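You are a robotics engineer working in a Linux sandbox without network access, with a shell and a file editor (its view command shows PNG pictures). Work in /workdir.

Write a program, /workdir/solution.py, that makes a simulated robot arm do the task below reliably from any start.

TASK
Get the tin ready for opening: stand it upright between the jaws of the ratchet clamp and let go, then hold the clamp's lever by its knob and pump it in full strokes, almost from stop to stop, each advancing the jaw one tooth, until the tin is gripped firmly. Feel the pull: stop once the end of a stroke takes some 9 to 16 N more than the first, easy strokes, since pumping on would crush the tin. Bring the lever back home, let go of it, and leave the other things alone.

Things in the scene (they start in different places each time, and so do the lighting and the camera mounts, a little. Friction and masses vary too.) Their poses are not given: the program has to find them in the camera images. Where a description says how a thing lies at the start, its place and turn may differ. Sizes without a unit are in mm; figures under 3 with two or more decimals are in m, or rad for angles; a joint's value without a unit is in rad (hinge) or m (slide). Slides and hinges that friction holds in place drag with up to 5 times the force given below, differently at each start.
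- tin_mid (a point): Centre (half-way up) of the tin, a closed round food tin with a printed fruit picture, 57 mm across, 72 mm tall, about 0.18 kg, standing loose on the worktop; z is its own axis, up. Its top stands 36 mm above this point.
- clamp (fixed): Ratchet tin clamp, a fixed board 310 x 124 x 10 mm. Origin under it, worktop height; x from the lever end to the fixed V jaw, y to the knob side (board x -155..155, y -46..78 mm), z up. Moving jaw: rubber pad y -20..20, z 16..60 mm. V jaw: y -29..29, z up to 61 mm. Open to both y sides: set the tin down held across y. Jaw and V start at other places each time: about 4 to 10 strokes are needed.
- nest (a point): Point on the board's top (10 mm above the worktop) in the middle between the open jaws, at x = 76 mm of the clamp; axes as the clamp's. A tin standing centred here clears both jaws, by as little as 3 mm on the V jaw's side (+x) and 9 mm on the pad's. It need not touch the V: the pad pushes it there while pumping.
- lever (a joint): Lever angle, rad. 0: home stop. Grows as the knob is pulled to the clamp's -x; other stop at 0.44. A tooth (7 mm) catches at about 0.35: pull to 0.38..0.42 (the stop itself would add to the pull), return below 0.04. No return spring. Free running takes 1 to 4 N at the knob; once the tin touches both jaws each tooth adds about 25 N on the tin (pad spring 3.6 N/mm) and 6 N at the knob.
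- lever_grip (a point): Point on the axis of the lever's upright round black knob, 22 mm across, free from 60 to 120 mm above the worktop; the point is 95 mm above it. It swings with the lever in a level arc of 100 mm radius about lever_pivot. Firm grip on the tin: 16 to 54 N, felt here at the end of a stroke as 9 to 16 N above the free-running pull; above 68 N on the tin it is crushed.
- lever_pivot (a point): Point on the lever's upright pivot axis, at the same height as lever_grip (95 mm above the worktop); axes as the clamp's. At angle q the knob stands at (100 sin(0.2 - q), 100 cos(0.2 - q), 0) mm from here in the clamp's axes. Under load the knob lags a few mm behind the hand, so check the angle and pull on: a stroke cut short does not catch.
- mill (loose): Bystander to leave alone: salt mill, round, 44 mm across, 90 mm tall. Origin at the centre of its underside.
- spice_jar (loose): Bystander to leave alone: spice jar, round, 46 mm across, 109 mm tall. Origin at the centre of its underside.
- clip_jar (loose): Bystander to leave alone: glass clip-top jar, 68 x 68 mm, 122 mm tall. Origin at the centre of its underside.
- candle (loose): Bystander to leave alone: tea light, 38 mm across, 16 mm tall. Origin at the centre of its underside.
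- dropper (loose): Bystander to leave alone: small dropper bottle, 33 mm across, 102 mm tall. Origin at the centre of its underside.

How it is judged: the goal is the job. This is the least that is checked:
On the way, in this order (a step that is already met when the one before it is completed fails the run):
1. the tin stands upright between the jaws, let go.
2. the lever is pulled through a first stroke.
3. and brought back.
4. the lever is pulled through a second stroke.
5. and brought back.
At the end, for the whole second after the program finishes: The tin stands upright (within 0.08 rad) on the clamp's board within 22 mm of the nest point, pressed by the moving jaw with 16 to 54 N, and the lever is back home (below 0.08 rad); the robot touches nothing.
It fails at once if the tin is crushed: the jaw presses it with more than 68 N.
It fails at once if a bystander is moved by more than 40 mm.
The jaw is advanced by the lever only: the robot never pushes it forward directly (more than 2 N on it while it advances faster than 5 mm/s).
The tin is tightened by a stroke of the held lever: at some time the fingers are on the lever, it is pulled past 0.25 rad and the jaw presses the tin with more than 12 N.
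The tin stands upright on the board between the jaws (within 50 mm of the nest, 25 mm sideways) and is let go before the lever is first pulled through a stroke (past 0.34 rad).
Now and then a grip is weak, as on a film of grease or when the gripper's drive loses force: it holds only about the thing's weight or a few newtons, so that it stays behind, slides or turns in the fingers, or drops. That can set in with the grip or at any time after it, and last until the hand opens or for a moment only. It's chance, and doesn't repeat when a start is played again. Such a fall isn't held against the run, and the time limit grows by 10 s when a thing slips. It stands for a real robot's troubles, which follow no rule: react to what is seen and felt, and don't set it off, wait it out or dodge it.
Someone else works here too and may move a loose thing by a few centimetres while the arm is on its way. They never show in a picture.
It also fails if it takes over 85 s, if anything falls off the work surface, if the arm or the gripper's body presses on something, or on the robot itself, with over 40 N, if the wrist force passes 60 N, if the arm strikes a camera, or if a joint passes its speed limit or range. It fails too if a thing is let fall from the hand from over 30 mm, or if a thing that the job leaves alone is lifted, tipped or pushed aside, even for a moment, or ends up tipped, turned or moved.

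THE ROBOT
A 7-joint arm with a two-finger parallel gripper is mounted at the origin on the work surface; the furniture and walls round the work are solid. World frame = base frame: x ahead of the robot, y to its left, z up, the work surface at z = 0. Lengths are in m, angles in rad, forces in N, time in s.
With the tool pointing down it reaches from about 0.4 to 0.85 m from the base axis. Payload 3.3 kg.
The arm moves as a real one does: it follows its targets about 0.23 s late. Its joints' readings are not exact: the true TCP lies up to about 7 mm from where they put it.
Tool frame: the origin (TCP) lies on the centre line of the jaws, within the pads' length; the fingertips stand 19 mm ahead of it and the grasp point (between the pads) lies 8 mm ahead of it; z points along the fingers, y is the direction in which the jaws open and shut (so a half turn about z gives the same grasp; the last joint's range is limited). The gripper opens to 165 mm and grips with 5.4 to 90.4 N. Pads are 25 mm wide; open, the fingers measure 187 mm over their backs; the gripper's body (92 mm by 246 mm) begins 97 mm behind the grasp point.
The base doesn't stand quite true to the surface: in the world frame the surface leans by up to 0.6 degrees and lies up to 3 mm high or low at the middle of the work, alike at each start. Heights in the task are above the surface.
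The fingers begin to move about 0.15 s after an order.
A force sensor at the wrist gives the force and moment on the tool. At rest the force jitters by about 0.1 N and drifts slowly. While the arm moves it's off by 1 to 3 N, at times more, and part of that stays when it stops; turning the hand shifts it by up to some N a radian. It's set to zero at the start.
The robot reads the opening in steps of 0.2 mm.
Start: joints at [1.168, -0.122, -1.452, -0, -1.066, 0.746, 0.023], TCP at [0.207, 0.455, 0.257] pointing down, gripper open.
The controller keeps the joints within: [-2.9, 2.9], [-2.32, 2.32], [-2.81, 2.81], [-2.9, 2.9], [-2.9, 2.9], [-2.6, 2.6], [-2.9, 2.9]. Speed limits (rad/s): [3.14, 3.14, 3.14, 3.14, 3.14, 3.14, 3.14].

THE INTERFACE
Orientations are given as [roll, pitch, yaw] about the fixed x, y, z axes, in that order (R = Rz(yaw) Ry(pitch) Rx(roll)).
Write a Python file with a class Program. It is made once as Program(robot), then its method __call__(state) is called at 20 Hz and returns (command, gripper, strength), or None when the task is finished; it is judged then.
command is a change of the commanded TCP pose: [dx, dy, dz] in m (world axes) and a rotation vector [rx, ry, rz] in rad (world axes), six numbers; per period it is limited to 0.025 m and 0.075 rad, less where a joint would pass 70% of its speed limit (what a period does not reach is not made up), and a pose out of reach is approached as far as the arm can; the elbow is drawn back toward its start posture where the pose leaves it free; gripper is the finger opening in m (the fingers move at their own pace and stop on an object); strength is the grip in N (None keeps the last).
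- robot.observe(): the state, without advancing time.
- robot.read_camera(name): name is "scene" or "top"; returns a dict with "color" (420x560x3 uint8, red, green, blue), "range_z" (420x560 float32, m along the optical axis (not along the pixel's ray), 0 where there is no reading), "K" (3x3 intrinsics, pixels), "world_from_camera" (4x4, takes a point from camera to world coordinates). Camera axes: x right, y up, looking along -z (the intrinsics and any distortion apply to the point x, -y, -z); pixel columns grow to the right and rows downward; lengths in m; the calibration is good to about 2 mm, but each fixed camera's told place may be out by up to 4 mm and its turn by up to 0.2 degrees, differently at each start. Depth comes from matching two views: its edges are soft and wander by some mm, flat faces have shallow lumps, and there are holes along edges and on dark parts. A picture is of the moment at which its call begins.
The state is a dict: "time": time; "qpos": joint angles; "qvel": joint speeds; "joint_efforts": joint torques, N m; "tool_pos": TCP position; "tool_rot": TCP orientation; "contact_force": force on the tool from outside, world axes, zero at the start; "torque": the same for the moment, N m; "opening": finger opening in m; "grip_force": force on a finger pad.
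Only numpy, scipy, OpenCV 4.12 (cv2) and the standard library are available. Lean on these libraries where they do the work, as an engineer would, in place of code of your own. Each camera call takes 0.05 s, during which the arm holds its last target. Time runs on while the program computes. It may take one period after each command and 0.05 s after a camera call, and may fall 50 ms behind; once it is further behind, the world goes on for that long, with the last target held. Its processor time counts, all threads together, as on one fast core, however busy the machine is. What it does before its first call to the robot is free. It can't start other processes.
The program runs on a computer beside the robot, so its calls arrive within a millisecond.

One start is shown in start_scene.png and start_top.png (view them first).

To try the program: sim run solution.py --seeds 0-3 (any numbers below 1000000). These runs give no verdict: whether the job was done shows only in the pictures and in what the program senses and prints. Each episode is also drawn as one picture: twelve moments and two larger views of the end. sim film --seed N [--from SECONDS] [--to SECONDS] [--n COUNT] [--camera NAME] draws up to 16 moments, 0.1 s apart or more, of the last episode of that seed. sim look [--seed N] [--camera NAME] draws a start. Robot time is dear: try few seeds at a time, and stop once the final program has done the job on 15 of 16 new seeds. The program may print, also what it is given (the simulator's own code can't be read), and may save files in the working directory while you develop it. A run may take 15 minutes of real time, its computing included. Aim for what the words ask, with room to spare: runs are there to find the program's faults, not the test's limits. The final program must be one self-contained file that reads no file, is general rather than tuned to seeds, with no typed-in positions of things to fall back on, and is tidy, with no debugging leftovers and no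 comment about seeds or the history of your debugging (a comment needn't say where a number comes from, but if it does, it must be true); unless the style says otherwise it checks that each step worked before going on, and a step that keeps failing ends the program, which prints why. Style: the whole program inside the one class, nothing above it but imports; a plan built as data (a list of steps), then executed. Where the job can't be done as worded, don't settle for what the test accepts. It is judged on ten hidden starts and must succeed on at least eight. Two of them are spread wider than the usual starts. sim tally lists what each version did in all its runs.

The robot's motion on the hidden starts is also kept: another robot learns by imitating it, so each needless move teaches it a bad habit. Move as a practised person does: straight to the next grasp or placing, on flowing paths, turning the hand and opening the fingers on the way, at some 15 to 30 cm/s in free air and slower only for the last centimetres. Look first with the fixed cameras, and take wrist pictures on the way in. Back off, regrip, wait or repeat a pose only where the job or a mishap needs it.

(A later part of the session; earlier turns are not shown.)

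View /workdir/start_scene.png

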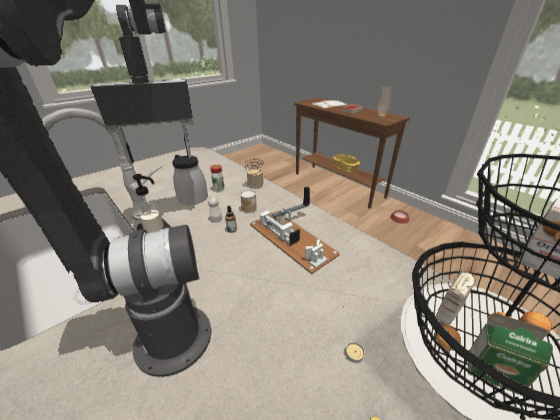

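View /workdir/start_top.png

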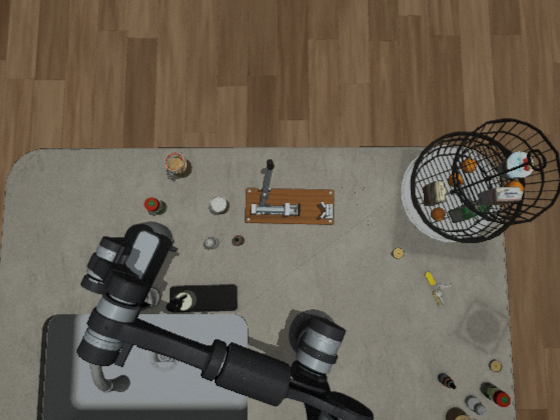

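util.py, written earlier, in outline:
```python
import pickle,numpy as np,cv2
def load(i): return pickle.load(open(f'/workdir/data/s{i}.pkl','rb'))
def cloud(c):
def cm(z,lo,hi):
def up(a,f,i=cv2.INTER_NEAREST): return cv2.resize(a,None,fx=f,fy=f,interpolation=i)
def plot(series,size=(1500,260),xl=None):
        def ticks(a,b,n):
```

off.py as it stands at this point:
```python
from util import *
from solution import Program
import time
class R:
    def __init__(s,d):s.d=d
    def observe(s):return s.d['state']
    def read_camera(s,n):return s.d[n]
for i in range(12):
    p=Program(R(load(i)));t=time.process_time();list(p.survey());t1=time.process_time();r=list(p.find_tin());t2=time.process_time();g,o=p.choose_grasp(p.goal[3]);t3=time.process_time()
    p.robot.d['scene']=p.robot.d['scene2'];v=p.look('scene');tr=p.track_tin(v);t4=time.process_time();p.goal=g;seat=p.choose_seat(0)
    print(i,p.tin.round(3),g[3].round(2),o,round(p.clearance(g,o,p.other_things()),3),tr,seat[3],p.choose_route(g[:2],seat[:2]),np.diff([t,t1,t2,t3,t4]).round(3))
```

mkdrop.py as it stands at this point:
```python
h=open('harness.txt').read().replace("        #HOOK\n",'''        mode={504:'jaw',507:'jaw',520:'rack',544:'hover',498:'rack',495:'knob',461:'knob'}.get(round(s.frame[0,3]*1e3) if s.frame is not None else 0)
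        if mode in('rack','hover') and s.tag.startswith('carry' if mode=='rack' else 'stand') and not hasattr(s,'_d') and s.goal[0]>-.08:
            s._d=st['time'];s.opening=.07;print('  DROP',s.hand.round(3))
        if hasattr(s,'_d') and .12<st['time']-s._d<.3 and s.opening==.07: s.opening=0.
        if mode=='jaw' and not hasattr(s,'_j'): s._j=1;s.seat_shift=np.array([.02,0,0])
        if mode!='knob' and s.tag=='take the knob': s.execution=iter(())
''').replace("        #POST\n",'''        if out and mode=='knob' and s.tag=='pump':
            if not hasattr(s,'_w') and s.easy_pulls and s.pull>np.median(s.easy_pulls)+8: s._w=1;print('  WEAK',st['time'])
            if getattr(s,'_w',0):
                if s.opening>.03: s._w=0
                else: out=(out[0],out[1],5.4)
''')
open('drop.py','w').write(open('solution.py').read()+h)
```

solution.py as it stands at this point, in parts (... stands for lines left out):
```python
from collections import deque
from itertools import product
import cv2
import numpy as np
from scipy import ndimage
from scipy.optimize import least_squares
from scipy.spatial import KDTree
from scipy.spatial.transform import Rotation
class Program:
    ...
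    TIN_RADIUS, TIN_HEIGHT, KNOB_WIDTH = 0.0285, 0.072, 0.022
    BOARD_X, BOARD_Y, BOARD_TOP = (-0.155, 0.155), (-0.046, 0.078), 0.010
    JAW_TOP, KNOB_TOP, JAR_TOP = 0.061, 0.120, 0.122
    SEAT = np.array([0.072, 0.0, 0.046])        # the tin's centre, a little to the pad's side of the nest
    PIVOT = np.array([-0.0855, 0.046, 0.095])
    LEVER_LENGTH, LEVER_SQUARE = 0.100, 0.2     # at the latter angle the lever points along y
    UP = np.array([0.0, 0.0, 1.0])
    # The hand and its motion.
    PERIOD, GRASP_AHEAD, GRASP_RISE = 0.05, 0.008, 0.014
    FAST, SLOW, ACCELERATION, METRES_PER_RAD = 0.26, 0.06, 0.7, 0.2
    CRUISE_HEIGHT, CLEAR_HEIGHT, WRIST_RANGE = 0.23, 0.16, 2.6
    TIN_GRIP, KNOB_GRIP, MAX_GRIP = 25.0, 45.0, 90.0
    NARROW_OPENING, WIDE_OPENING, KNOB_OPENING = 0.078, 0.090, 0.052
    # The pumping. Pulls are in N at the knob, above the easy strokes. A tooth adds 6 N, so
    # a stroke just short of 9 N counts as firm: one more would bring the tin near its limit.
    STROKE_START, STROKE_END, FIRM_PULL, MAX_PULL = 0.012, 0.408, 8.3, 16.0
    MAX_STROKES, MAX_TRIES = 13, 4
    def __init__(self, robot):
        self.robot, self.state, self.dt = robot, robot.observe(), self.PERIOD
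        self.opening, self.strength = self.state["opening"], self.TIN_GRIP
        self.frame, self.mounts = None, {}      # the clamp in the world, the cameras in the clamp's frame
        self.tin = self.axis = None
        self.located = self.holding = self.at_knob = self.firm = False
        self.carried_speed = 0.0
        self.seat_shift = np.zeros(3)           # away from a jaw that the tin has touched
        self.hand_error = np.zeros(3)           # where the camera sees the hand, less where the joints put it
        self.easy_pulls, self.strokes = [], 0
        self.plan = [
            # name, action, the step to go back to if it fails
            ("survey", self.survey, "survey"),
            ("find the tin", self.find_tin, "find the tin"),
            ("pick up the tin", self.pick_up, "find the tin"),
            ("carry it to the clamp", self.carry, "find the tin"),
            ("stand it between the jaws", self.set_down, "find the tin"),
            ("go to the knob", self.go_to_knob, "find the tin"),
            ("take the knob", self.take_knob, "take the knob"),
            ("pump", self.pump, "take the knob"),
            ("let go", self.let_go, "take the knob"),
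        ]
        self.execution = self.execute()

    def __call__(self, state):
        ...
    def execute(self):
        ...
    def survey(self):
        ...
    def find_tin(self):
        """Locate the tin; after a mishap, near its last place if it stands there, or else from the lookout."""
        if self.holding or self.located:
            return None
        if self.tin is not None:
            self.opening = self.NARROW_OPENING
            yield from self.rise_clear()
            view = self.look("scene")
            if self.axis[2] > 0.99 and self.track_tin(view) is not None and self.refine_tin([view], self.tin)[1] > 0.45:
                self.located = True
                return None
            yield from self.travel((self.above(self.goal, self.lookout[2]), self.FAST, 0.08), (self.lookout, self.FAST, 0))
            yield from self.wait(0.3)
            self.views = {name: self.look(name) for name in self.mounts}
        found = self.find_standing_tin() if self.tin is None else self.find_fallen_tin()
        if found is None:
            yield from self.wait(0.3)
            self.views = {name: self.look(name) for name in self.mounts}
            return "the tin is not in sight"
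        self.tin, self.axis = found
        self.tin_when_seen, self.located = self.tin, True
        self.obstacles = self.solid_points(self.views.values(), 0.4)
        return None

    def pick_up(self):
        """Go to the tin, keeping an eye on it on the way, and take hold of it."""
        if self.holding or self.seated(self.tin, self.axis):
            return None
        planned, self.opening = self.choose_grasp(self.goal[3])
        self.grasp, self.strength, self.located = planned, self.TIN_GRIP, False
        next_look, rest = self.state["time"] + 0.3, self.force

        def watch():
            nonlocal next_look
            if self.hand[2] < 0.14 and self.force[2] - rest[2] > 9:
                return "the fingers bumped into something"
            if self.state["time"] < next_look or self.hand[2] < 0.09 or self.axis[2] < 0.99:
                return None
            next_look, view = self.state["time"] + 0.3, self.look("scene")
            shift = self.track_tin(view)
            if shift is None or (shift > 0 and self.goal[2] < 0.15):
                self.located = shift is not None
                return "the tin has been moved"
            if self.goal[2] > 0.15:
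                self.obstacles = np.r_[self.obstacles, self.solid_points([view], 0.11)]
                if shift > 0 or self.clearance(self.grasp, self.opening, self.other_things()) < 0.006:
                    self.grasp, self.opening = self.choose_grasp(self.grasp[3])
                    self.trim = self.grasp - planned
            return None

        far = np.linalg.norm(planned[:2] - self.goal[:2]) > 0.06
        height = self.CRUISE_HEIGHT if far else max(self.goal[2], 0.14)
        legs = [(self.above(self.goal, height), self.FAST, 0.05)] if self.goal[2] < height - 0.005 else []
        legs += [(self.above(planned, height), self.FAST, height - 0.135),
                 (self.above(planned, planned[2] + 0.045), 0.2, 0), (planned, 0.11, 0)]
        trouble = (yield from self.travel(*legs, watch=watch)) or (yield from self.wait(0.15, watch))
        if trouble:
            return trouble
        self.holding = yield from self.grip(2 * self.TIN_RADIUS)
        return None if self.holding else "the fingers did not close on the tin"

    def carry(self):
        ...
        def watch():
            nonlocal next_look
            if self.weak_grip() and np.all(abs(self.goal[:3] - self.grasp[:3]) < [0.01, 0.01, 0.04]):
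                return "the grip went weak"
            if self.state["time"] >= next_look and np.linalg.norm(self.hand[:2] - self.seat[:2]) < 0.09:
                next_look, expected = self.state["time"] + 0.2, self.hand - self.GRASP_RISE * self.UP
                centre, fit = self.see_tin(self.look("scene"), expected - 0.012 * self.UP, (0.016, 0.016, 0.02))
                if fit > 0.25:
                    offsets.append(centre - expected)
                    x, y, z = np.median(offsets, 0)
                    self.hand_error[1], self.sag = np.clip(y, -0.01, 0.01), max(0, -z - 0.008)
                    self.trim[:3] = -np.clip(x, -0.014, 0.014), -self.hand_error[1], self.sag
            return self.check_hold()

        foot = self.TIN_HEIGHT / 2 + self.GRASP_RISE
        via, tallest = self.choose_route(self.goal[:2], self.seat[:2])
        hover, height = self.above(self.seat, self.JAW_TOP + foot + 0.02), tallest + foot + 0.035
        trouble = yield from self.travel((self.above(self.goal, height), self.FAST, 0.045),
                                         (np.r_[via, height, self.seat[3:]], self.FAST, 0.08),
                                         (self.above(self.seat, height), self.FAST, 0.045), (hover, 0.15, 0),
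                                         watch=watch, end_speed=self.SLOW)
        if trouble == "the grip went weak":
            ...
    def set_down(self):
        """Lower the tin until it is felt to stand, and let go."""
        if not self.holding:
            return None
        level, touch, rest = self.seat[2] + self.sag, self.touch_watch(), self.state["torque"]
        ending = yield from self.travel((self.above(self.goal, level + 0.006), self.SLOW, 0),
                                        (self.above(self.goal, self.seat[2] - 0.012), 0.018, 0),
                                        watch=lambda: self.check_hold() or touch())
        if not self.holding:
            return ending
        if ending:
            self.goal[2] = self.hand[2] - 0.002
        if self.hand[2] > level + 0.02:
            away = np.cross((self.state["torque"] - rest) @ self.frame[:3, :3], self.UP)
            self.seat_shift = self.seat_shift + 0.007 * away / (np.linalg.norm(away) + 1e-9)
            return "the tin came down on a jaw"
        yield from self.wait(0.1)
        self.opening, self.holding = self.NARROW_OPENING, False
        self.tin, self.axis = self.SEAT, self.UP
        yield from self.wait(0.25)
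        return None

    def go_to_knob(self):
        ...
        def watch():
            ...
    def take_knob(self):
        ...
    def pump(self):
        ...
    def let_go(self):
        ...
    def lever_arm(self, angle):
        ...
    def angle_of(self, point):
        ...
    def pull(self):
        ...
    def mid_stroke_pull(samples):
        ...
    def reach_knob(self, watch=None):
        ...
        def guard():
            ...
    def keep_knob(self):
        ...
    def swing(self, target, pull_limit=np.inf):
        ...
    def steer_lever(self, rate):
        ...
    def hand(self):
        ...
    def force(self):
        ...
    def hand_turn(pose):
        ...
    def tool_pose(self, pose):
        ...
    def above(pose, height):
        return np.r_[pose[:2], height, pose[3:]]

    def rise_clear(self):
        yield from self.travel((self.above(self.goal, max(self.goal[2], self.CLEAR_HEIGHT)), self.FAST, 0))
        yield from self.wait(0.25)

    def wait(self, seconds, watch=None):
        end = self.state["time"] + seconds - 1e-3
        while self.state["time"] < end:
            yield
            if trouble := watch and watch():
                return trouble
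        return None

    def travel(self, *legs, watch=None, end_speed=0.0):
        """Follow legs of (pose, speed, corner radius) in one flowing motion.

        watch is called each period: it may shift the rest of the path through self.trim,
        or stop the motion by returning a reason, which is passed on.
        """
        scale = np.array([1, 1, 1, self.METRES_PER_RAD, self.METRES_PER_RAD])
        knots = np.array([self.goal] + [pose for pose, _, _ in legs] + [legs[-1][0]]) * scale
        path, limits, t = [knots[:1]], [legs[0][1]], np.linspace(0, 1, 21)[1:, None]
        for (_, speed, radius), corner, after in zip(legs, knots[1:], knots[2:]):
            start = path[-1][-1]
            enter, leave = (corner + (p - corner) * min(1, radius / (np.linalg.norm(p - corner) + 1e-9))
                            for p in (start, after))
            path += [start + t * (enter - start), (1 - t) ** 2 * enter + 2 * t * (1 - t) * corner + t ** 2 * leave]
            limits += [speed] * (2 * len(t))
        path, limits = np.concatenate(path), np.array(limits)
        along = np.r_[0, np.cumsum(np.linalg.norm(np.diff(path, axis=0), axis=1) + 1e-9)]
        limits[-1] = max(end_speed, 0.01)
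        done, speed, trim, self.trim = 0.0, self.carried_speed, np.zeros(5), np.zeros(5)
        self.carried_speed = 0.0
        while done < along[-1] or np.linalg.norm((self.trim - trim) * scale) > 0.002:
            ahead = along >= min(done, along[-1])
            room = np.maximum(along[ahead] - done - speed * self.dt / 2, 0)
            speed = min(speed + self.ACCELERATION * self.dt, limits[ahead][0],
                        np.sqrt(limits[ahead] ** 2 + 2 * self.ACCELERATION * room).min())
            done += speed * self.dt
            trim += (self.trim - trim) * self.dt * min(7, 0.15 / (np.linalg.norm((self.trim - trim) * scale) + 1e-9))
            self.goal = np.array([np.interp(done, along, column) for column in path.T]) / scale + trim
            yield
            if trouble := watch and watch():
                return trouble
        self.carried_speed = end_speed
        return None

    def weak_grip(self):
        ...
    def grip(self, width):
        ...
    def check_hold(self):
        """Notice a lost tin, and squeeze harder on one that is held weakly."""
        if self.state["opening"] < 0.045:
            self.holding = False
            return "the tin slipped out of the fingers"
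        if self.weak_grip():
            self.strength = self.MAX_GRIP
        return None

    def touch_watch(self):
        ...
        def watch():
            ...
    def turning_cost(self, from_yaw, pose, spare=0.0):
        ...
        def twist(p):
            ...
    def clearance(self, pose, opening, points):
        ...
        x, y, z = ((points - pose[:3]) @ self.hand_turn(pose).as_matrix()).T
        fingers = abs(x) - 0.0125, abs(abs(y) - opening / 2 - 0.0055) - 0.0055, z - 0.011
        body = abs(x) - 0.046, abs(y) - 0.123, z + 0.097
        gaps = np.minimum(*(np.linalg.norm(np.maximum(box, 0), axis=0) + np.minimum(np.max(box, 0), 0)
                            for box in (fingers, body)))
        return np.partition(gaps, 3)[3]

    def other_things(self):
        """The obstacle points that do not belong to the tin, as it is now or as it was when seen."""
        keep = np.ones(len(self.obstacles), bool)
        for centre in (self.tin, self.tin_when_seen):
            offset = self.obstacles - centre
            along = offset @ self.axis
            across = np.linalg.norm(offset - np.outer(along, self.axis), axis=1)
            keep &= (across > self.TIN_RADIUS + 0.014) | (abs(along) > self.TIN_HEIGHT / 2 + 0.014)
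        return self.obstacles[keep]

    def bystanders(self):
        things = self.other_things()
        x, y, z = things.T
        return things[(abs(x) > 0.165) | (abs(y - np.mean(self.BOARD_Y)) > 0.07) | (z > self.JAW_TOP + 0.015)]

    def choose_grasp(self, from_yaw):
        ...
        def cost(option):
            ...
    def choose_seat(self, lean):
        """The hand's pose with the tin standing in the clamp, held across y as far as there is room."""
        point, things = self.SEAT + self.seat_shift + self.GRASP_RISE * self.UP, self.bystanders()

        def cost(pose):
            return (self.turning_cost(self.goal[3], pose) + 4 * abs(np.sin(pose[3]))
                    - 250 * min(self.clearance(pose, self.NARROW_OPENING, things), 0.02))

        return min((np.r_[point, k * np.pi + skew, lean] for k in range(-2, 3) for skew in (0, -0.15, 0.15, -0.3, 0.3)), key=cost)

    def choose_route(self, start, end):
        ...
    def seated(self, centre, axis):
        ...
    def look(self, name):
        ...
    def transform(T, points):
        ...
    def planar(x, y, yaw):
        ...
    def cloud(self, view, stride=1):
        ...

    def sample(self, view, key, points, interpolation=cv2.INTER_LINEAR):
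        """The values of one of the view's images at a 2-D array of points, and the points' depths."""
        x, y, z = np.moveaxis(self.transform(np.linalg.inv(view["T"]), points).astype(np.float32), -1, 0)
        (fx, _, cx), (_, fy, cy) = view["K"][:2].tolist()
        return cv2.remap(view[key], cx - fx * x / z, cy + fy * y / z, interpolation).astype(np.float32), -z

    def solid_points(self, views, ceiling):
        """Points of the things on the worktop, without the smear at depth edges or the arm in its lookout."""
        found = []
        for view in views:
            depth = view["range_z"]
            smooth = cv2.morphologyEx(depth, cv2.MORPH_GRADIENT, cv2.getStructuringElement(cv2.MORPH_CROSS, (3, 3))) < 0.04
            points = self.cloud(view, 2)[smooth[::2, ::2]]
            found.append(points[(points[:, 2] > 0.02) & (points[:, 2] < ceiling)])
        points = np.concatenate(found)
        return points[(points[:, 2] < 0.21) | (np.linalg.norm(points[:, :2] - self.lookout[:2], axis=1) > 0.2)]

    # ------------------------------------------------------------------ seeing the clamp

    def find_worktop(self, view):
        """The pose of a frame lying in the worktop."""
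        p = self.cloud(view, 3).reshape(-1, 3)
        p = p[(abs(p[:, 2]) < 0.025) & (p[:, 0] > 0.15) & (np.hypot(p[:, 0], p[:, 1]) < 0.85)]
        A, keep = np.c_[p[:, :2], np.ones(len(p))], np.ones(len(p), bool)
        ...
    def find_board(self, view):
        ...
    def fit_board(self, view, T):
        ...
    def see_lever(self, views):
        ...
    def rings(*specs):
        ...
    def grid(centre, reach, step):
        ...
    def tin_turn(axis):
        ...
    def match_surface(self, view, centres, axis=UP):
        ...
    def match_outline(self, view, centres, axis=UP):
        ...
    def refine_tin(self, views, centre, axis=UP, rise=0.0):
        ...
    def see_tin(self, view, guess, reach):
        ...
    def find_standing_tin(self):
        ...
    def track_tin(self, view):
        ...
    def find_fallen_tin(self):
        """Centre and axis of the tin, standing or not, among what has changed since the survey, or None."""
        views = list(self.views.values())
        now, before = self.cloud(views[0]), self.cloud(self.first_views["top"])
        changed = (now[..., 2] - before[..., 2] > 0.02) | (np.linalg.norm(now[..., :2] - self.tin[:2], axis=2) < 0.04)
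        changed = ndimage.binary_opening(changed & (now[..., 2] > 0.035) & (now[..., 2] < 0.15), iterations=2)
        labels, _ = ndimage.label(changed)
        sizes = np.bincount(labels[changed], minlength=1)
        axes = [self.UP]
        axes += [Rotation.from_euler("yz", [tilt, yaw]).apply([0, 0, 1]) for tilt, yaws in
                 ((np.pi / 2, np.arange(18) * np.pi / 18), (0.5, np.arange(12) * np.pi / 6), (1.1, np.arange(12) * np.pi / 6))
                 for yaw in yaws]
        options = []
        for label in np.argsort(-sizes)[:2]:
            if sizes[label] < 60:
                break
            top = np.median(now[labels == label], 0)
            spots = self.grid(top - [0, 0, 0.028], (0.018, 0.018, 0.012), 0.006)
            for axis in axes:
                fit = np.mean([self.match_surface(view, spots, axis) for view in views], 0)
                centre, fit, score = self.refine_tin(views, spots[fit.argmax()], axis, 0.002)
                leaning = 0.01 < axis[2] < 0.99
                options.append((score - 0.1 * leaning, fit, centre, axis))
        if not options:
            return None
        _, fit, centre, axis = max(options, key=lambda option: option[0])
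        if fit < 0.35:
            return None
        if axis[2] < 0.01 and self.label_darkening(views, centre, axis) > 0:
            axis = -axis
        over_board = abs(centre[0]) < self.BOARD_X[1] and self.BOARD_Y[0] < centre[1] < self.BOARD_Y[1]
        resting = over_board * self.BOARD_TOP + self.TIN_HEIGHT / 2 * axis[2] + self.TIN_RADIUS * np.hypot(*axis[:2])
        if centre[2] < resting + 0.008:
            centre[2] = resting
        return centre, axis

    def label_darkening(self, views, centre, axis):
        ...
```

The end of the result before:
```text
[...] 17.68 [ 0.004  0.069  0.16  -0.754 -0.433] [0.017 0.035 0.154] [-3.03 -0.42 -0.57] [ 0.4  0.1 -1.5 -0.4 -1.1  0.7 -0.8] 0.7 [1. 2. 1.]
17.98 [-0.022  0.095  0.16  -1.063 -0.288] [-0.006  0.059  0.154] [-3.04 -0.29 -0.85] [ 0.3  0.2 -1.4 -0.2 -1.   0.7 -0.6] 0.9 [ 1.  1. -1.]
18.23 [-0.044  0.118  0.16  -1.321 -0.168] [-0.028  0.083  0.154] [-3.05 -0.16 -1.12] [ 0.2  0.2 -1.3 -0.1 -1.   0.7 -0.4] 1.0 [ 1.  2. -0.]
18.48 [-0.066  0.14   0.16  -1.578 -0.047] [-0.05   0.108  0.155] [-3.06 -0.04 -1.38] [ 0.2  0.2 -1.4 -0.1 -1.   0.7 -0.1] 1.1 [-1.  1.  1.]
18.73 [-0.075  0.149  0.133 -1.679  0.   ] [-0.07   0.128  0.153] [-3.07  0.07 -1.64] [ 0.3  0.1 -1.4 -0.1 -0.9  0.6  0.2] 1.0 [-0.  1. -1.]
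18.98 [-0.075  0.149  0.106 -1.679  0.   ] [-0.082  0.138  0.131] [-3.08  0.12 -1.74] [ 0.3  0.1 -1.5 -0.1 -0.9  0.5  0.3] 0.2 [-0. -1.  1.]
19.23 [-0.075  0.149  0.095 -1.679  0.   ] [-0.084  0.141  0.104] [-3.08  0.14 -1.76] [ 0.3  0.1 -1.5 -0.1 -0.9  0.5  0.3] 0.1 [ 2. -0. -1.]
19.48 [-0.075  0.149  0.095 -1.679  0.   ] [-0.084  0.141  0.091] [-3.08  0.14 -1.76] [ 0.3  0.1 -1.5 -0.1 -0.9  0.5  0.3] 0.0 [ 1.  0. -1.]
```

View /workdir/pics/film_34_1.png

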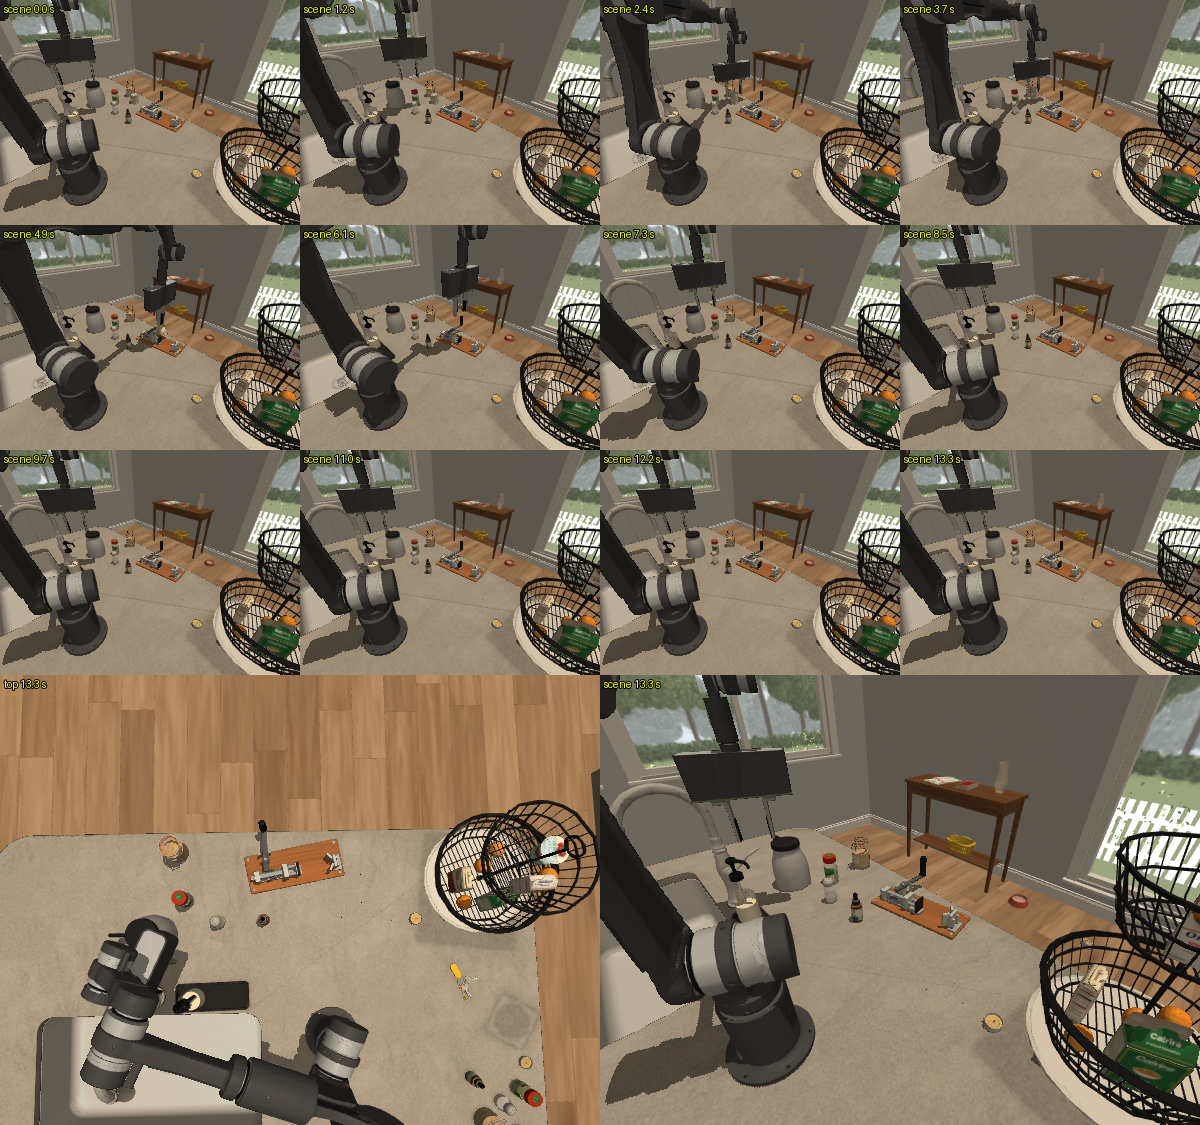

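```bash
cd /workdir; python3 - <<'E'
s=open('solution.py').read()
def rep(a,b):
    global s
    assert s.count(a)==1,(s.count(a),a)
    s=s.replace(a,b)
rep("FAST, SLOW, ACCELERATION, METRES_PER_RAD = 0.26, 0.06, 0.7, 0.2","FAST, SLOW, ACCELERATION = 0.26, 0.06, 0.7\n    PATH_SCALE = np.array([1, 1, 1, 0.2, 0.5])  # metres of path that a unit of each pose value counts for")
rep("scale = np.array([1, 1, 1, self.METRES_PER_RAD, self.METRES_PER_RAD])","scale = self.PATH_SCALE")
rep("        self.seat_shift = np.zeros(3)           # away from a jaw that the tin has touched\n","        self.seat_shifts = deque([0.0, -0.007, 0.007, -0.013])     # along x, tried in turn if the tin meets a jaw\n")
rep("self.SEAT + self.seat_shift + self.GRASP_RISE * self.UP","self.SEAT + [self.seat_shifts[0], 0, self.GRASP_RISE]")
rep('''            away = np.cross((self.state["torque"] - rest) @ self.frame[:3, :3], self.UP)
            self.seat_shift = self.seat_shift + 0.007 * away / (np.linalg.norm(away) + 1e-9)
''','''            self.seat_shifts.rotate(-1)
            yield from self.rise_clear()
''')
rep('level, touch, rest = self.seat[2] + self.sag, self.touch_watch(), self.state["torque"]','level, touch = self.seat[2] + self.sag, self.touch_watch()')
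rep('''        legs += [(self.above(planned, height), self.FAST, height - 0.135),
                 (self.above(planned, planned[2] + 0.045), 0.2, 0), (planned, 0.11, 0)]
''','''        legs.append((self.above(planned, height), self.FAST, height - 0.135))
        if planned[4]:
            yield from self.travel(*legs, (self.above(planned, 0.135), self.FAST, 0))
            yield from self.make_up_lost_motion()
            legs, rest = [], self.force
        legs += [(self.above(planned, planned[2] + 0.045), 0.2, 0), (planned, 0.11, 0)]
''')
rep('''watch=watch, end_speed=self.SLOW)
''','''watch=watch, end_speed=0 if tilt else self.SLOW)
        if tilt and not trouble:
            yield from self.make_up_lost_motion()
''')
rep('''    def wait(self''','''    def make_up_lost_motion(self):
        """Leaning the hand can run a joint into its limits, and the controller drops what it could not do."""
        yield from self.wait(0.6)
        self.sent = self.state["tool_pos"], Rotation.from_euler("xyz", self.state["tool_rot"])
        yield from self.wait(0.3)

    def wait(self''')
rep('''            self.holding = False
            return "the tin slipped''','''            self.holding, self.axis = False, self.UP
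            self.tin = self.resting_centre(self.hand, self.UP)
            return "the tin slipped''')
rep('''        over_board = abs(centre[0]) < self.BOARD_X[1] and self.BOARD_Y[0] < centre[1] < self.BOARD_Y[1]
        resting = over_board * self.BOARD_TOP + self.TIN_HEIGHT / 2 * axis[2] + self.TIN_RADIUS * np.hypot(*axis[:2])
        if centre[2] < resting + 0.008:
            centre[2] = resting
        return centre, axis
''','''        resting = self.resting_centre(centre, axis)
        return (resting if centre[2] < resting[2] + 0.008 else centre), axis

    def resting_centre(self, point, axis):
        """The centre of a tin that rests on the worktop or the board below a point."""
        x, y, _ = point
        floor = self.BOARD_TOP * (self.BOARD_X[0] < x < self.BOARD_X[1] and self.BOARD_Y[0] < y < self.BOARD_Y[1])
        return np.array([x, y, floor + self.TIN_HEIGHT / 2 * axis[2] + self.TIN_RADIUS * np.hypot(*axis[:2])])
''')
rep('''(np.linalg.norm(now[..., :2] - self.tin[:2], axis=2) < 0.04)''','''(np.linalg.norm((now - self.tin_when_seen)[..., :2], axis=2) < 0.04)''')
# the tin's own points are dropped when the obstacles are seen
rep('''        self.obstacles = self.solid_points(self.views.values(), 0.4)
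''','''        self.obstacles = self.solid_points(self.views.values(), 0.4)
''')
i=s.index("    def other_things(self)");j=s.index("    def bystanders(self)")
s=s[:i]+s[j:]
rep('''        things = self.other_things()
        x, y, z = things.T
        return things[''','''        """The obstacle points that are not the clamp's jaws or rack."""
        x, y, z = self.obstacles.T
        return self.obstacles[''')
s=s.replace("self.other_things()","self.obstacles").replace("self.solid_points(","self.see_obstacles(")
i=s.index("    def solid_points(self");j=s.index("    # ------------------------------------------------------------------ seeing the clamp")
s=s[:i]+'''    def see_obstacles(self, views, ceiling):
        """Points of the things on the worktop, without the tin, the arm at its lookout or the smear at depth edges."""
        found, cross = [], cv2.getStructuringElement(cv2.MORPH_CROSS, (3, 3))
        for view in views:
            smooth = cv2.morphologyEx(view["range_z"], cv2.MORPH_GRADIENT, cross) < 0.04
            points = self.cloud(view, 2)[smooth[::2, ::2]]
            found.append(points[(points[:, 2] > 0.02) & (points[:, 2] < ceiling)])
        points = np.concatenate(found)
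        x, y, z = ((points - self.tin) @ self.tin_turn(self.axis)).T
        tin = (np.hypot(x, y) < self.TIN_RADIUS + 0.014) & (abs(z) < self.TIN_HEIGHT / 2 + 0.014)
        arm = (points[:, 2] > 0.21) & (np.linalg.norm(points[:, :2] - self.lookout[:2], axis=1) < 0.2)
        return points[~tin & ~arm]

'''+s[j:]
open('solution.py','w').write(s)
E
sed -i 's/s.other_things()/s.obstacles/' harness.txt; sed -i 's/p.other_things()/p.obstacles/' off.py
sed -i "s/s.seat_shift=np.array(\[.02,0,0\])/s.seat_shifts=deque(x+.016 for x in s.seat_shifts)/" mkdrop.py; python3 mkdrop.py;  sim run drop.py --seeds 0,2,3 | grep -v "^ *>"; cat solution.py harness.txt > dev.py; sim run dev.py --seeds 100-107 | grep -v -E "^ *>|drawn|Stroke.* [+-]0\.|printed"
```

```text
seed 0: ran (13.65 s)
  peaks (forces smoothed over 0.04 s; joint_speed as a share of its limit): {'wrist_N': 14.9, 'joint_speed': 0.44}
  printed:
        lever 0.052
        grasp [-0.407 -0.192  0.05   0.     0.   ] 0.09 clear 0.03
        grip 3.05 True 0.056916
        route bend 0.0 0.061 seat [0.088 0.    0.06  0.    0.   ]
        see 5.45 [3.8 4.2 6. ] 0.79
        see 5.65 [-0.3 -0.4  6.4] 0.8
    'stand it between the jaws' failed at 7.2 s: the tin came down on a jaw. Back to 'find the tin'.
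        route bend -0.0 0.061 seat [0.081 0.    0.06  0.    0.   ]
        see 7.2 [ 0.4 -1.4  7.3] 0.86
        see 7.4 [ 0.3 -1.   6.6] 0.84
        see 10.7 [10.4 -1.5 -0. ] 0.73
    /workdir/logs/507_-80 pivot [-0.0855  0.0472  0.095 ] [ 0.     -0.0012  0.    ]
seed 2: ran (11.5 s, 0.05 s of it while the program computed)
  peaks (forces smoothed over 0.04 s; joint_speed as a share of its limit): {'wrist_N': 4.54, 'joint_speed': 0.42}; upsets: ['tin was moved 19 mm at 1.6 s']
  printed:
        lever 0.037
        grasp [-0.472 -0.089  0.05   0.     0.   ] 0.09 clear 0.022
        track 1.8 0.01972681574794507 [-0.474 -0.094  0.17 ]
    'pick up the tin' failed at 1.8 s: the tin has been moved. Back to 'find the tin'.
        grasp [-0.469 -0.07   0.05   0.     0.   ] 0.09 clear 0.038
        grip 3.45 True 0.056916
        route bend 0.0 0.061 seat [0.072 0.    0.06  0.    0.   ]
        see 5.9 [ 2.1 -2.   6.4] 0.71
        see 6.15 [ 0.8 -0.1  5.4] 0.73
      DROP [ 0.059 -0.001  0.145]
    'stand it between the jaws' failed at 6.8 s: the tin slipped out of the fingers. Back to 'find the tin'.
    /workdir/logs/544_-49 pivot [-0.0855  0.0471  0.095 ] [ 0.     -0.0011  0.    ]
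seed 3: stopped at 18.62 s: the arm or the gripper's body pressed on something with over 40 N (arm wrist1 on basket_stand_c4) (18.62 s, 0.37 s of it while the program computed)
  peaks (forces smoothed over 0.04 s; joint_speed as a share of its limit): {'wrist_N': 4.99, 'joint_speed': 0.63}; upsets: ['tin was moved 25 mm at 0.6 s']
  printed:
        lever 0.092
        grasp [-0.387 -0.049  0.05  -0.471  0.   ] 0.09 clear 0.026
        track 0.93 0.02514495984520465 [-0.426 -0.13   0.238]
        grasp [-0.41  -0.059  0.05  -0.314  0.   ] 0.09 clear 0.023
        grip 2.63 True 0.056729999999999996
        route bend 0.03 0.061 seat [0.072 0.    0.06  0.    0.   ]
      DROP [-0.144  0.002  0.152]
        see 4.88 [-11.2  20.1  22.5] -0.0
    'carry it to the clamp' failed at 4.9 s: the tin slipped out of the fingers. Back to 'find the tin'.
        track 5.38 None [0.04  0.003 0.162]
        fallen (array([ 0.16714312, -0.14624662,  0.0285    ]), array([-2.22044605e-16, -1.00000000e+00, -2.22044605e-16])) -0.038796708
        grasp [ 0.167 -0.16   0.028 -1.571  0.785] 0.09 clear 0.06
        grip 14.97 True 0.057102
        route bend 0.0 0.061 seat [ 0.072  0.     0.06  -3.142 -0.785]
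        see 18.57 [ 4.6 -4.9  5.9] 0.52
seed 0 drawn, picture: /workdir/pics/film_37_0.png
seed 2 drawn, picture: /workdir/pics/film_37_2.png
seed 3 drawn, picture: /workdir/pics/film_37_3.png
3 run
seed 100: ran (26.01 s, 0.06 s of it while the program computed)
  peaks (forces smoothed over 0.04 s; joint_speed as a share of its limit): {'wrist_N': 10.38, 'joint_speed': 0.47}
        lever 0.088
        grasp [-0.321  0.019  0.05  -0.314  0.   ] 0.09 clear 0.057
        grip 3.06 True 0.056916
        route bend 0.0 0.061 seat [0.072 0.    0.06  0.    0.   ]
        see 4.96 [-4.1 -4.5  7.2] 0.55
        see 5.21 [-4.6 -3.8  7.4] 0.56
        see 8.46 [0.  1.3 0. ] 0.83
        grip 10.51 True 0.021204
    Stroke 4: +5.7 N at 0.398 rad.
    Stroke 5: +11.9 N at 0.398 rad.
        lever 0.013
    Done: the tin is held firmly after 5 strokes and the lever is home.
    /workdir/logs/455_-23 pivot [-0.0927  0.0528  0.098 ] [ 0.     -0.0042  0.    ]
seed 101: ran (31.62 s, 0.07 s of it while the program computed)
  peaks (forces smoothed over 0.04 s; joint_speed as a share of its limit): {'wrist_N': 11.29, 'joint_speed': 0.45}
        lever 0.112
        grasp [-0.375 -0.202  0.05   0.     0.   ] 0.09 clear 0.065
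        grip 2.87 True 0.056916
        route bend 0.03 0.061 seat [0.072 0.    0.06  0.    0.   ]
        see 5.12 [-3.2  0.7  7.7] 0.76
        see 5.32 [-2.3 -0.6  7.6] 0.78
        see 8.67 [ 2. -3.  0.] 0.79
        grip 10.67 True 0.021204
    Stroke 6: +3.9 N at 0.397 rad.
    Stroke 7: +9.8 N at 0.396 rad.
        lever 0.0
    Done: the tin is held firmly after 7 strokes and the lever is home.
    /workdir/logs/502_-77 pivot [-0.0868  0.0472  0.0981] [0. 0. 0.]
seed 102: ran (28.86 s, 0.06 s of it while the program computed)
  peaks (forces smoothed over 0.04 s; joint_speed as a share of its limit): {'wrist_N': 12.88, 'joint_speed': 0.49}; upsets: ['tin was moved 26 mm at 1.3 s']
        lever 0.125
        grasp [-0.331  0.148  0.05  -0.628  0.   ] 0.09 clear 0.071
        track 1.56 0.025124976860067826 [-0.356  0.109  0.219]
        grasp [-0.346  0.128  0.05  -0.628  0.   ] 0.09 clear 0.068
        grip 3.06 True 0.056916
        route bend -0.03 0.061 seat [0.072 0.    0.06  0.    0.   ]
        see 5.21 [-0.8 -1.1  8. ] 0.54
        see 5.46 [-0.8 -0.5  7.4] 0.48
        see 8.66 [-0.  -1.2  0. ] 0.89
        grip 10.66 True 0.021204
    Stroke 5: +5.1 N at 0.397 rad.
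    Stroke 6: +11.1 N at 0.397 rad.
        lever 0.066
    Done: the tin is held firmly after 6 strokes and the lever is home.
    /workdir/logs/430_-12 pivot [-0.0888  0.0484  0.098 ] [ 0.     -0.0008  0.    ]
seed 103: ran (30.1 s)
  peaks (forces smoothed over 0.04 s; joint_speed as a share of its limit): {'wrist_N': 14.2, 'joint_speed': 0.47}; upsets: ['tin was moved 18 mm at 1.1 s']
        lever 0.095
        grasp [-0.463  0.076  0.05  -0.471  0.   ] 0.09 clear 0.03
        track 1.8 0.017507522551697016 [-0.463  0.075  0.147]
    'pick up the tin' failed at 1.8 s: the tin has been moved. Back to 'find the tin'.
        grasp [-0.446  0.07   0.05  -0.471  0.   ] 0.09 clear 0.031
        grip 3.55 True 0.056916
        route bend -0.0 0.122 seat [0.072 0.    0.06  0.    0.   ]
        see 6.2 [-4.2 -3.2  3. ] 0.51
        see 6.4 [-4.3 -4.7  3.9] 0.44
        see 6.65 [-4.4 -5.4  3.1] 0.51
        see 9.65 [-1.3  0.1  0. ] 0.82
        grip 11.65 True 0.021204
    Stroke 4: +1.6 N at 0.397 rad.
    Stroke 5: +7.9 N at 0.396 rad.
    Stroke 6: +13.0 N at 0.396 rad.
        lever 0.029
    Done: the tin is held firmly after 6 strokes and the lever is home.
    /workdir/logs/510_-25 pivot [-0.087   0.0521  0.098 ] [ 0.     -0.0047  0.    ]
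seed 104: ran (33.92 s, 0.07 s of it while the program computed)
  peaks (forces smoothed over 0.04 s; joint_speed as a share of its limit): {'wrist_N': 12.49, 'joint_speed': 0.46}
        lever 0.071
        grasp [-0.251 -0.079  0.05  -0.157  0.   ] 0.09 clear 0.027
        grip 3.07 True 0.056916
        route bend 0.0 0.061 seat [0.072 0.    0.06  0.    0.   ]
        see 4.72 [ 0.3 -1.6  8.5] 0.72
        see 4.97 [-1.2 -3.1  7.5] 0.75
        see 8.22 [-1.9 -2.1  0. ] 0.81
        grip 10.27 True 0.021204
    Stroke 6: +1.5 N at 0.399 rad.
    Stroke 7: +7.3 N at 0.400 rad.
    Stroke 8: +14.2 N at 0.397 rad.
        lever 0.0
    Done: the tin is held firmly after 8 strokes and the lever is home.
    /workdir/logs/455_-27 pivot [-0.0891  0.0502  0.098 ] [ 0.     -0.0023  0.    ]
seed 105: ran (33.15 s, 0.05 s of it while the program computed)
  peaks (forces smoothed over 0.04 s; joint_speed as a share of its limit): {'wrist_N': 10.62, 'joint_speed': 0.48}; upsets: ['tin was moved 29 mm at 1.3 s']
        lever 0.076
        grasp [-0.258  0.026  0.05  -0.785  0.   ] 0.09 clear 0.048
        track 1.5 0.02892176386382529 [-0.266  0.022  0.179]
    'pick up the tin' failed at 1.5 s: the tin has been moved. Back to 'find the tin'.
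        grasp [-0.266  0.054  0.05  -0.785  0.   ] 0.09 clear 0.051
        grip 3.15 True 0.056916
        route bend -0.03 0.061 seat [0.072 0.    0.06  0.    0.   ]
        see 5.0 [-1.7 -3.9  9.8] 0.49
        see 5.2 [-2.2 -5.   8.6] 0.51
        see 8.5 [-0.2  1.6  0. ] 0.67
        grip 10.55 True 0.021204
    Stroke 7: +2.4 N at 0.396 rad.
    Stroke 8: +8.4 N at 0.399 rad.
        lever 0.035
    Done: the tin is held firmly after 8 strokes and the lever is home.
    /workdir/logs/511_105 pivot [-0.0868  0.052   0.098 ] [ 0.     -0.0045  0.    ]
seed 106: ran (26.06 s, 0.06 s of it while the program computed)
  peaks (forces smoothed over 0.04 s; joint_speed as a share of its limit): {'wrist_N': 10.84, 'joint_speed': 0.48}
        lever 0.047
        grasp [-0.469  0.036  0.05  -0.471  0.   ] 0.09 clear 0.04
        grip 2.86 True 0.056916
        route bend 0.0 0.061 seat [0.072 0.    0.06  0.    0.   ]
        see 5.36 [-2.8 -5.7  8.3] 0.53
        see 5.56 [-4.8 -6.4  7.5] 0.51
        see 8.76 [-2. -2.  0.] 0.87
        grip 10.81 True 0.021204
    Stroke 4: +2.5 N at 0.398 rad.
    Stroke 5: +8.4 N at 0.398 rad.
        lever 0.017
    Done: the tin is held firmly after 5 strokes and the lever is home.
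    /workdir/logs/467_-89 pivot [-0.09    0.0542  0.0981] [ 0.     -0.0061  0.    ]
seed 107: ran (31.4 s, 0.05 s of it while the program computed)
  peaks (forces smoothed over 0.04 s; joint_speed as a share of its limit): {'wrist_N': 14.02, 'joint_speed': 0.48}
        lever 0.03
        grasp [-0.368  0.062  0.05  -0.471  0.   ] 0.09 clear 0.068
        grip 2.9 True 0.056916
        route bend -0.03 0.061 seat [0.072 0.    0.06  0.    0.   ]
        see 5.05 [-6.9  2.1  6.5] 0.48
        see 5.25 [-4.6 -2.4 10.5] 0.57
        see 8.7 [ 0.6 -2.2  0. ] 0.91
        grip 10.75 True 0.021204
    Stroke 6: +2.2 N at 0.398 rad.
    Stroke 7: +8.4 N at 0.398 rad.
        lever 0.025
    Done: the tin is held firmly after 7 strokes and the lever is home.
    /workdir/logs/434_-30 pivot [-0.0912  0.0485  0.098 ] [ 0.     -0.0001  0.    ]
8 run
```

```bash
cd /workdir; cat > v14.py <<'E'
from util import *
from solution import Program
import glob,os
p=Program.__new__(Program)
def views(f):
    D=pickle.load(open(f'logs/{f}.pkl','rb'));P=pickle.load(open(f'logs/{f}.pics','rb'))
    for tag,n,t,h,v in P:
        v.update(D['mounts'][n]);c=v['color'].astype(np.float32);v['tint']=(c[...,0]-c[...,2])/(c.sum(2)+20)
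    return D,P
FS='455_-23 502_-77 430_-12 510_-25 455_-27 511_105 467_-89 434_-30'.split()
if __name__=='__main__':
  for f in FS:
    D,P=views(f);L=D['log'];print(f,'lever top/scene/end',[round(float(p.see_lever([P[i][4]])),3) for i in(0,1,-1)])
    k=[l for l in L if l['tag']=='let go'];print('   q',[round(float(l['q']),3) for l in k[:12]],'op',[round(l['opening']*1e3) for l in k[:12]],'Tz',k[0]['torque'][2].round(2))
    q=col(L,'q');pl=col(L,'pull');tg=col(L,'tag');e=[i for i in range(1,len(L)) if tg[i]=='pump' and q[i]>=.396 and q[i-1]<.396]
    for n in(3,6,10): print('   ',n,np.round([pl[i-n+1:i+1].mean() for i in e],1),q[e[-1]-n+1:e[-1]+1].mean().round(3))
    p.views={'top':P[0][4],'scene':P[1][4]};p.frame=D['frame'];tin=p.find_standing_tin()[0];s=''
    for tag,n,t,h,v in P[1:]:
        if tag not in('survey','pick up the tin'):continue
        g=p.grid(tin,(.04,.04,0),.004);c,fit,sc=p.refine_tin([v],g[p.match_surface(v,g).argmax()])
        if tag=='survey':ref=c
        g=p.grid(ref,(.002,.002,0),.002);s0=(p.match_surface(v,g)+2*p.match_outline(v,g)).max()
        s+=f' | {t:.1f} {((c-ref)[:2]*1e3).round()} {fit:.2f} {sc-s0:.2f}'
    print('   ',((ref-tin)*1e3).round(),s)
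E
python3 v14.py
```

```text
455_-23 lever top/scene/end [0.087, 0.089, 0.013]
   q [0.022, 0.019, 0.016, 0.014, 0.011, 0.01, 0.03, 0.05, 0.063, 0.054, 0.045, 0.039] op [21, 21, 21, 21, 21, 21, 27, 38, 47, 50, 51, 52] Tz 0.64
    3 [ 1.4  1.5  1.4  7.1 13.3] 0.395
    6 [ 1.2  1.6  1.4  6.9 13.1] 0.39
    10 [ 1.   1.5  1.5  6.1 12.8] 0.377
    [-1.  1.  0.]  | 0.0 [0. 0.] 0.66 0.02 | 0.3 [-2.  1.] 0.70 0.03 | 0.7 [-0. -1.] 0.76 0.02 | 1.0 [-1. -0.] 0.68 0.02 | 1.3 [-3.  0.] 0.67 0.01 | 1.6 [-2. -1.] 0.63 0.01 | 1.9 [-1. -1.] 0.74 -0.00 | 2.2 [-3.  0.] 0.69 0.02
502_-77 lever top/scene/end [0.116, 0.104, 0.0]
   q [0.022, 0.019, 0.017, 0.016, 0.015, 0.014, 0.018, 0.025, 0.032, 0.041, 0.033, 0.025] op [21, 21, 21, 21, 21, 21, 27, 38, 47, 50, 51, 52] Tz 0.35
    3 [ 1.9  1.9  2.2  1.9  2.5  5.8 11.7] 0.391
    6 [ 1.9  1.9  2.   1.8  2.4  5.4 11.4] 0.379
    10 [ 1.9  1.5  1.9  2.   2.3  4.7 10.7] 0.357
    [-2. -0.  0.]  | 0.0 [0. 0.] 0.69 0.01 | 0.3 [ 1. -0.] 0.59 -0.01 | 0.6 [-0. -0.] 0.72 -0.01 | 1.0 [-0. -0.] 0.48 -0.03 | 1.3 [ 1. -0.] 0.59 0.02 | 1.6 [-0. -1.] 0.67 0.02 | 1.9 [-0. -3.] 0.54 0.01
430_-12 lever top/scene/end [0.128, 0.123, 0.066]
   q [0.023, 0.02, 0.018, 0.017, 0.016, 0.015, 0.031, 0.046, 0.057, 0.048, 0.042, 0.037] op [21, 21, 21, 21, 21, 21, 27, 38, 47, 50, 51, 52] Tz 0.34
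    3 [ 0.9  0.6  0.8  1.3  6.  12. ] 0.394
    6 [ 1.1  0.9  0.7  1.1  5.9 11.9] 0.387
    10 [ 1.1  0.8  0.9  0.8  5.3 11.5] 0.369
    [-1.  1.  0.]  | 0.0 [0. 0.] 0.31 0.00 | 0.3 [ 1. -2.] 0.53 -0.00 | 0.7 [ 1. -1.] 0.61 -0.04 | 1.0 [-1.  1.] 0.48 -0.01 | 1.3 [-2.  2.] 0.53 0.01 | 1.6 [-14. -21.] 0.56 1.58 | 1.9 [-15. -21.] 0.49 1.39 | 2.2 [-15. -21.] 0.56 1.46
510_-25 lever top/scene/end [0.088, 0.102, 0.029]
   q [0.023, 0.021, 0.019, 0.018, 0.017, 0.016, 0.035, 0.052, 0.066, 0.058, 0.05, 0.044] op [21, 21, 21, 21, 21, 21, 27, 38, 47, 50, 51, 52] Tz 0.54
    3 [ 1.7  1.9  1.8  3.4  9.7 14.8] 0.394
    6 [ 1.5  1.6  1.7  3.2  9.5 14.9] 0.39
    10 [ 1.4  1.6  1.6  2.9  8.7 14.9] 0.381
    [-3.  1.  0.]  | 0.0 [0. 0.] 0.55 0.05 | 0.3 [ 1. -1.] 0.44 0.04 | 0.6 [ 2. -0.] 0.32 0.00 | 0.9 [ 2. -0.] 0.35 0.01 | 1.2 [17. -2.] 0.59 1.20 | 1.5 [20. -7.] 0.51 1.02 | 1.8 [19. -6.] 0.75 1.33 | 2.1 [18. -5.] 0.49 1.21 | 2.4 [16. -1.] 0.50 1.22 | 2.7 [19. -5.] 0.56 1.25
455_-27 lever top/scene/end [0.079, 0.057, 0.0]
   q [0.023, 0.021, 0.019, 0.018, 0.017, 0.017, 0.032, 0.049, 0.06, 0.054, 0.046, 0.041] op [21, 21, 21, 21, 21, 21, 27, 38, 47, 50, 51, 52] Tz 0.52
    3 [ 2.4  2.4  2.5  2.5  2.6  4.   9.8 16.7] 0.395
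    6 [ 2.2  2.3  2.2  2.4  2.7  3.8 10.  16.4] 0.391
    10 [ 2.1  2.   2.4  2.4  2.8  3.6  9.4 16.5] 0.383
    [-0. -0.  0.]  | 0.0 [0. 0.] 0.82 -0.03 | 0.3 [-1.  1.] 0.83 -0.01 | 0.6 [-1.  1.] 0.83 -0.05 | 1.0 [-1.  0.] 0.77 0.01 | 1.3 [-0.  0.] 0.81 -0.04 | 1.6 [-1.  1.] 0.71 -0.02 | 1.9 [0. 0.] 0.76 -0.02 | 2.2 [0. 0.] 0.87 0.00
511_105 lever top/scene/end [0.072, 0.081, 0.035]
   q [0.024, 0.021, 0.018, 0.017, 0.016, 0.015, 0.029, 0.043, 0.057, 0.054, 0.045, 0.039] op [21, 21, 21, 21, 21, 21, 27, 38, 47, 50, 51, 52] Tz 0.46
    3 [ 2.6  2.6  2.7  2.2  2.7  2.9  5.1 11.1] 0.396
    6 [ 2.5  2.5  2.6  2.5  2.9  3.   4.9 11. ] 0.388
    10 [ 2.3  2.6  2.5  2.6  2.8  2.6  4.7 10.8] 0.372
    [ 0. -1. -0.]  | 0.0 [0. 0.] 0.67 -0.01 | 0.3 [-1.  2.] 0.67 -0.02 | 0.6 [-1.  2.] 0.64 -0.02 | 0.9 [-1.  2.] 0.48 -0.01 | 1.2 [-0. -0.] 0.65 -0.03 | 1.5 [-8. 29.] 0.51 1.42 | 1.8 [-7. 29.] 0.73 1.47 | 2.1 [-7. 28.] 0.71 1.45
467_-89 lever top/scene/end [0.047, 0.048, 0.017]
   q [0.022, 0.019, 0.017, 0.016, 0.015, 0.014, 0.03, 0.045, 0.059, 0.052, 0.044, 0.039] op [21, 21, 21, 21, 21, 21, 27, 38, 47, 50, 51, 52] Tz 0.34
    3 [ 1.8  2.   1.6  4.3 10.2] 0.394
    6 [ 1.9  2.1  1.7  4.1 10.1] 0.386
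    10 [1.9 2.1 1.8 3.9 9.6] 0.37
    [ 0. -2.  0.]  | 0.0 [0. 0.] 0.60 0.01 | 0.3 [-2.  1.] 0.45 -0.01 | 0.7 [-2.  2.] 0.47 0.01 | 1.0 [-0.  1.] 0.48 0.02 | 1.3 [-2.  0.] 0.58 -0.02 | 1.6 [-2. -0.] 0.64 -0.03 | 1.9 [-0. -1.] 0.60 0.02
434_-30 lever top/scene/end [0.027, 0.032, 0.025]
   q [0.022, 0.021, 0.019, 0.018, 0.016, 0.014, 0.019, 0.026, 0.03, 0.036, 0.036, 0.029] op [21, 21, 21, 21, 21, 21, 27, 38, 47, 50, 51, 52] Tz 0.38
    3 [0.6 0.7 0.7 1.1 1.2 2.9 9.1] 0.395
    6 [0.7 0.7 0.8 0.9 1.1 2.7 8.9] 0.388
    10 [0.8 0.8 1.1 0.7 1.1 2.7 8.2] 0.369
    [-0. -0.  0.]  | 0.0 [0. 0.] 0.82 0.01 | 0.3 [-3.  1.] 0.83 0.04 | 0.6 [-0. -0.] 0.82 0.01 | 0.9 [-3.  2.] 0.78 0.00 | 1.2 [-4.  2.] 0.81 0.04 | 1.5 [-1.  0.] 0.83 0.00 | 1.8 [-3.  1.] 0.77 0.02 | 2.1 [-5.  3.] 0.83 0.05
```

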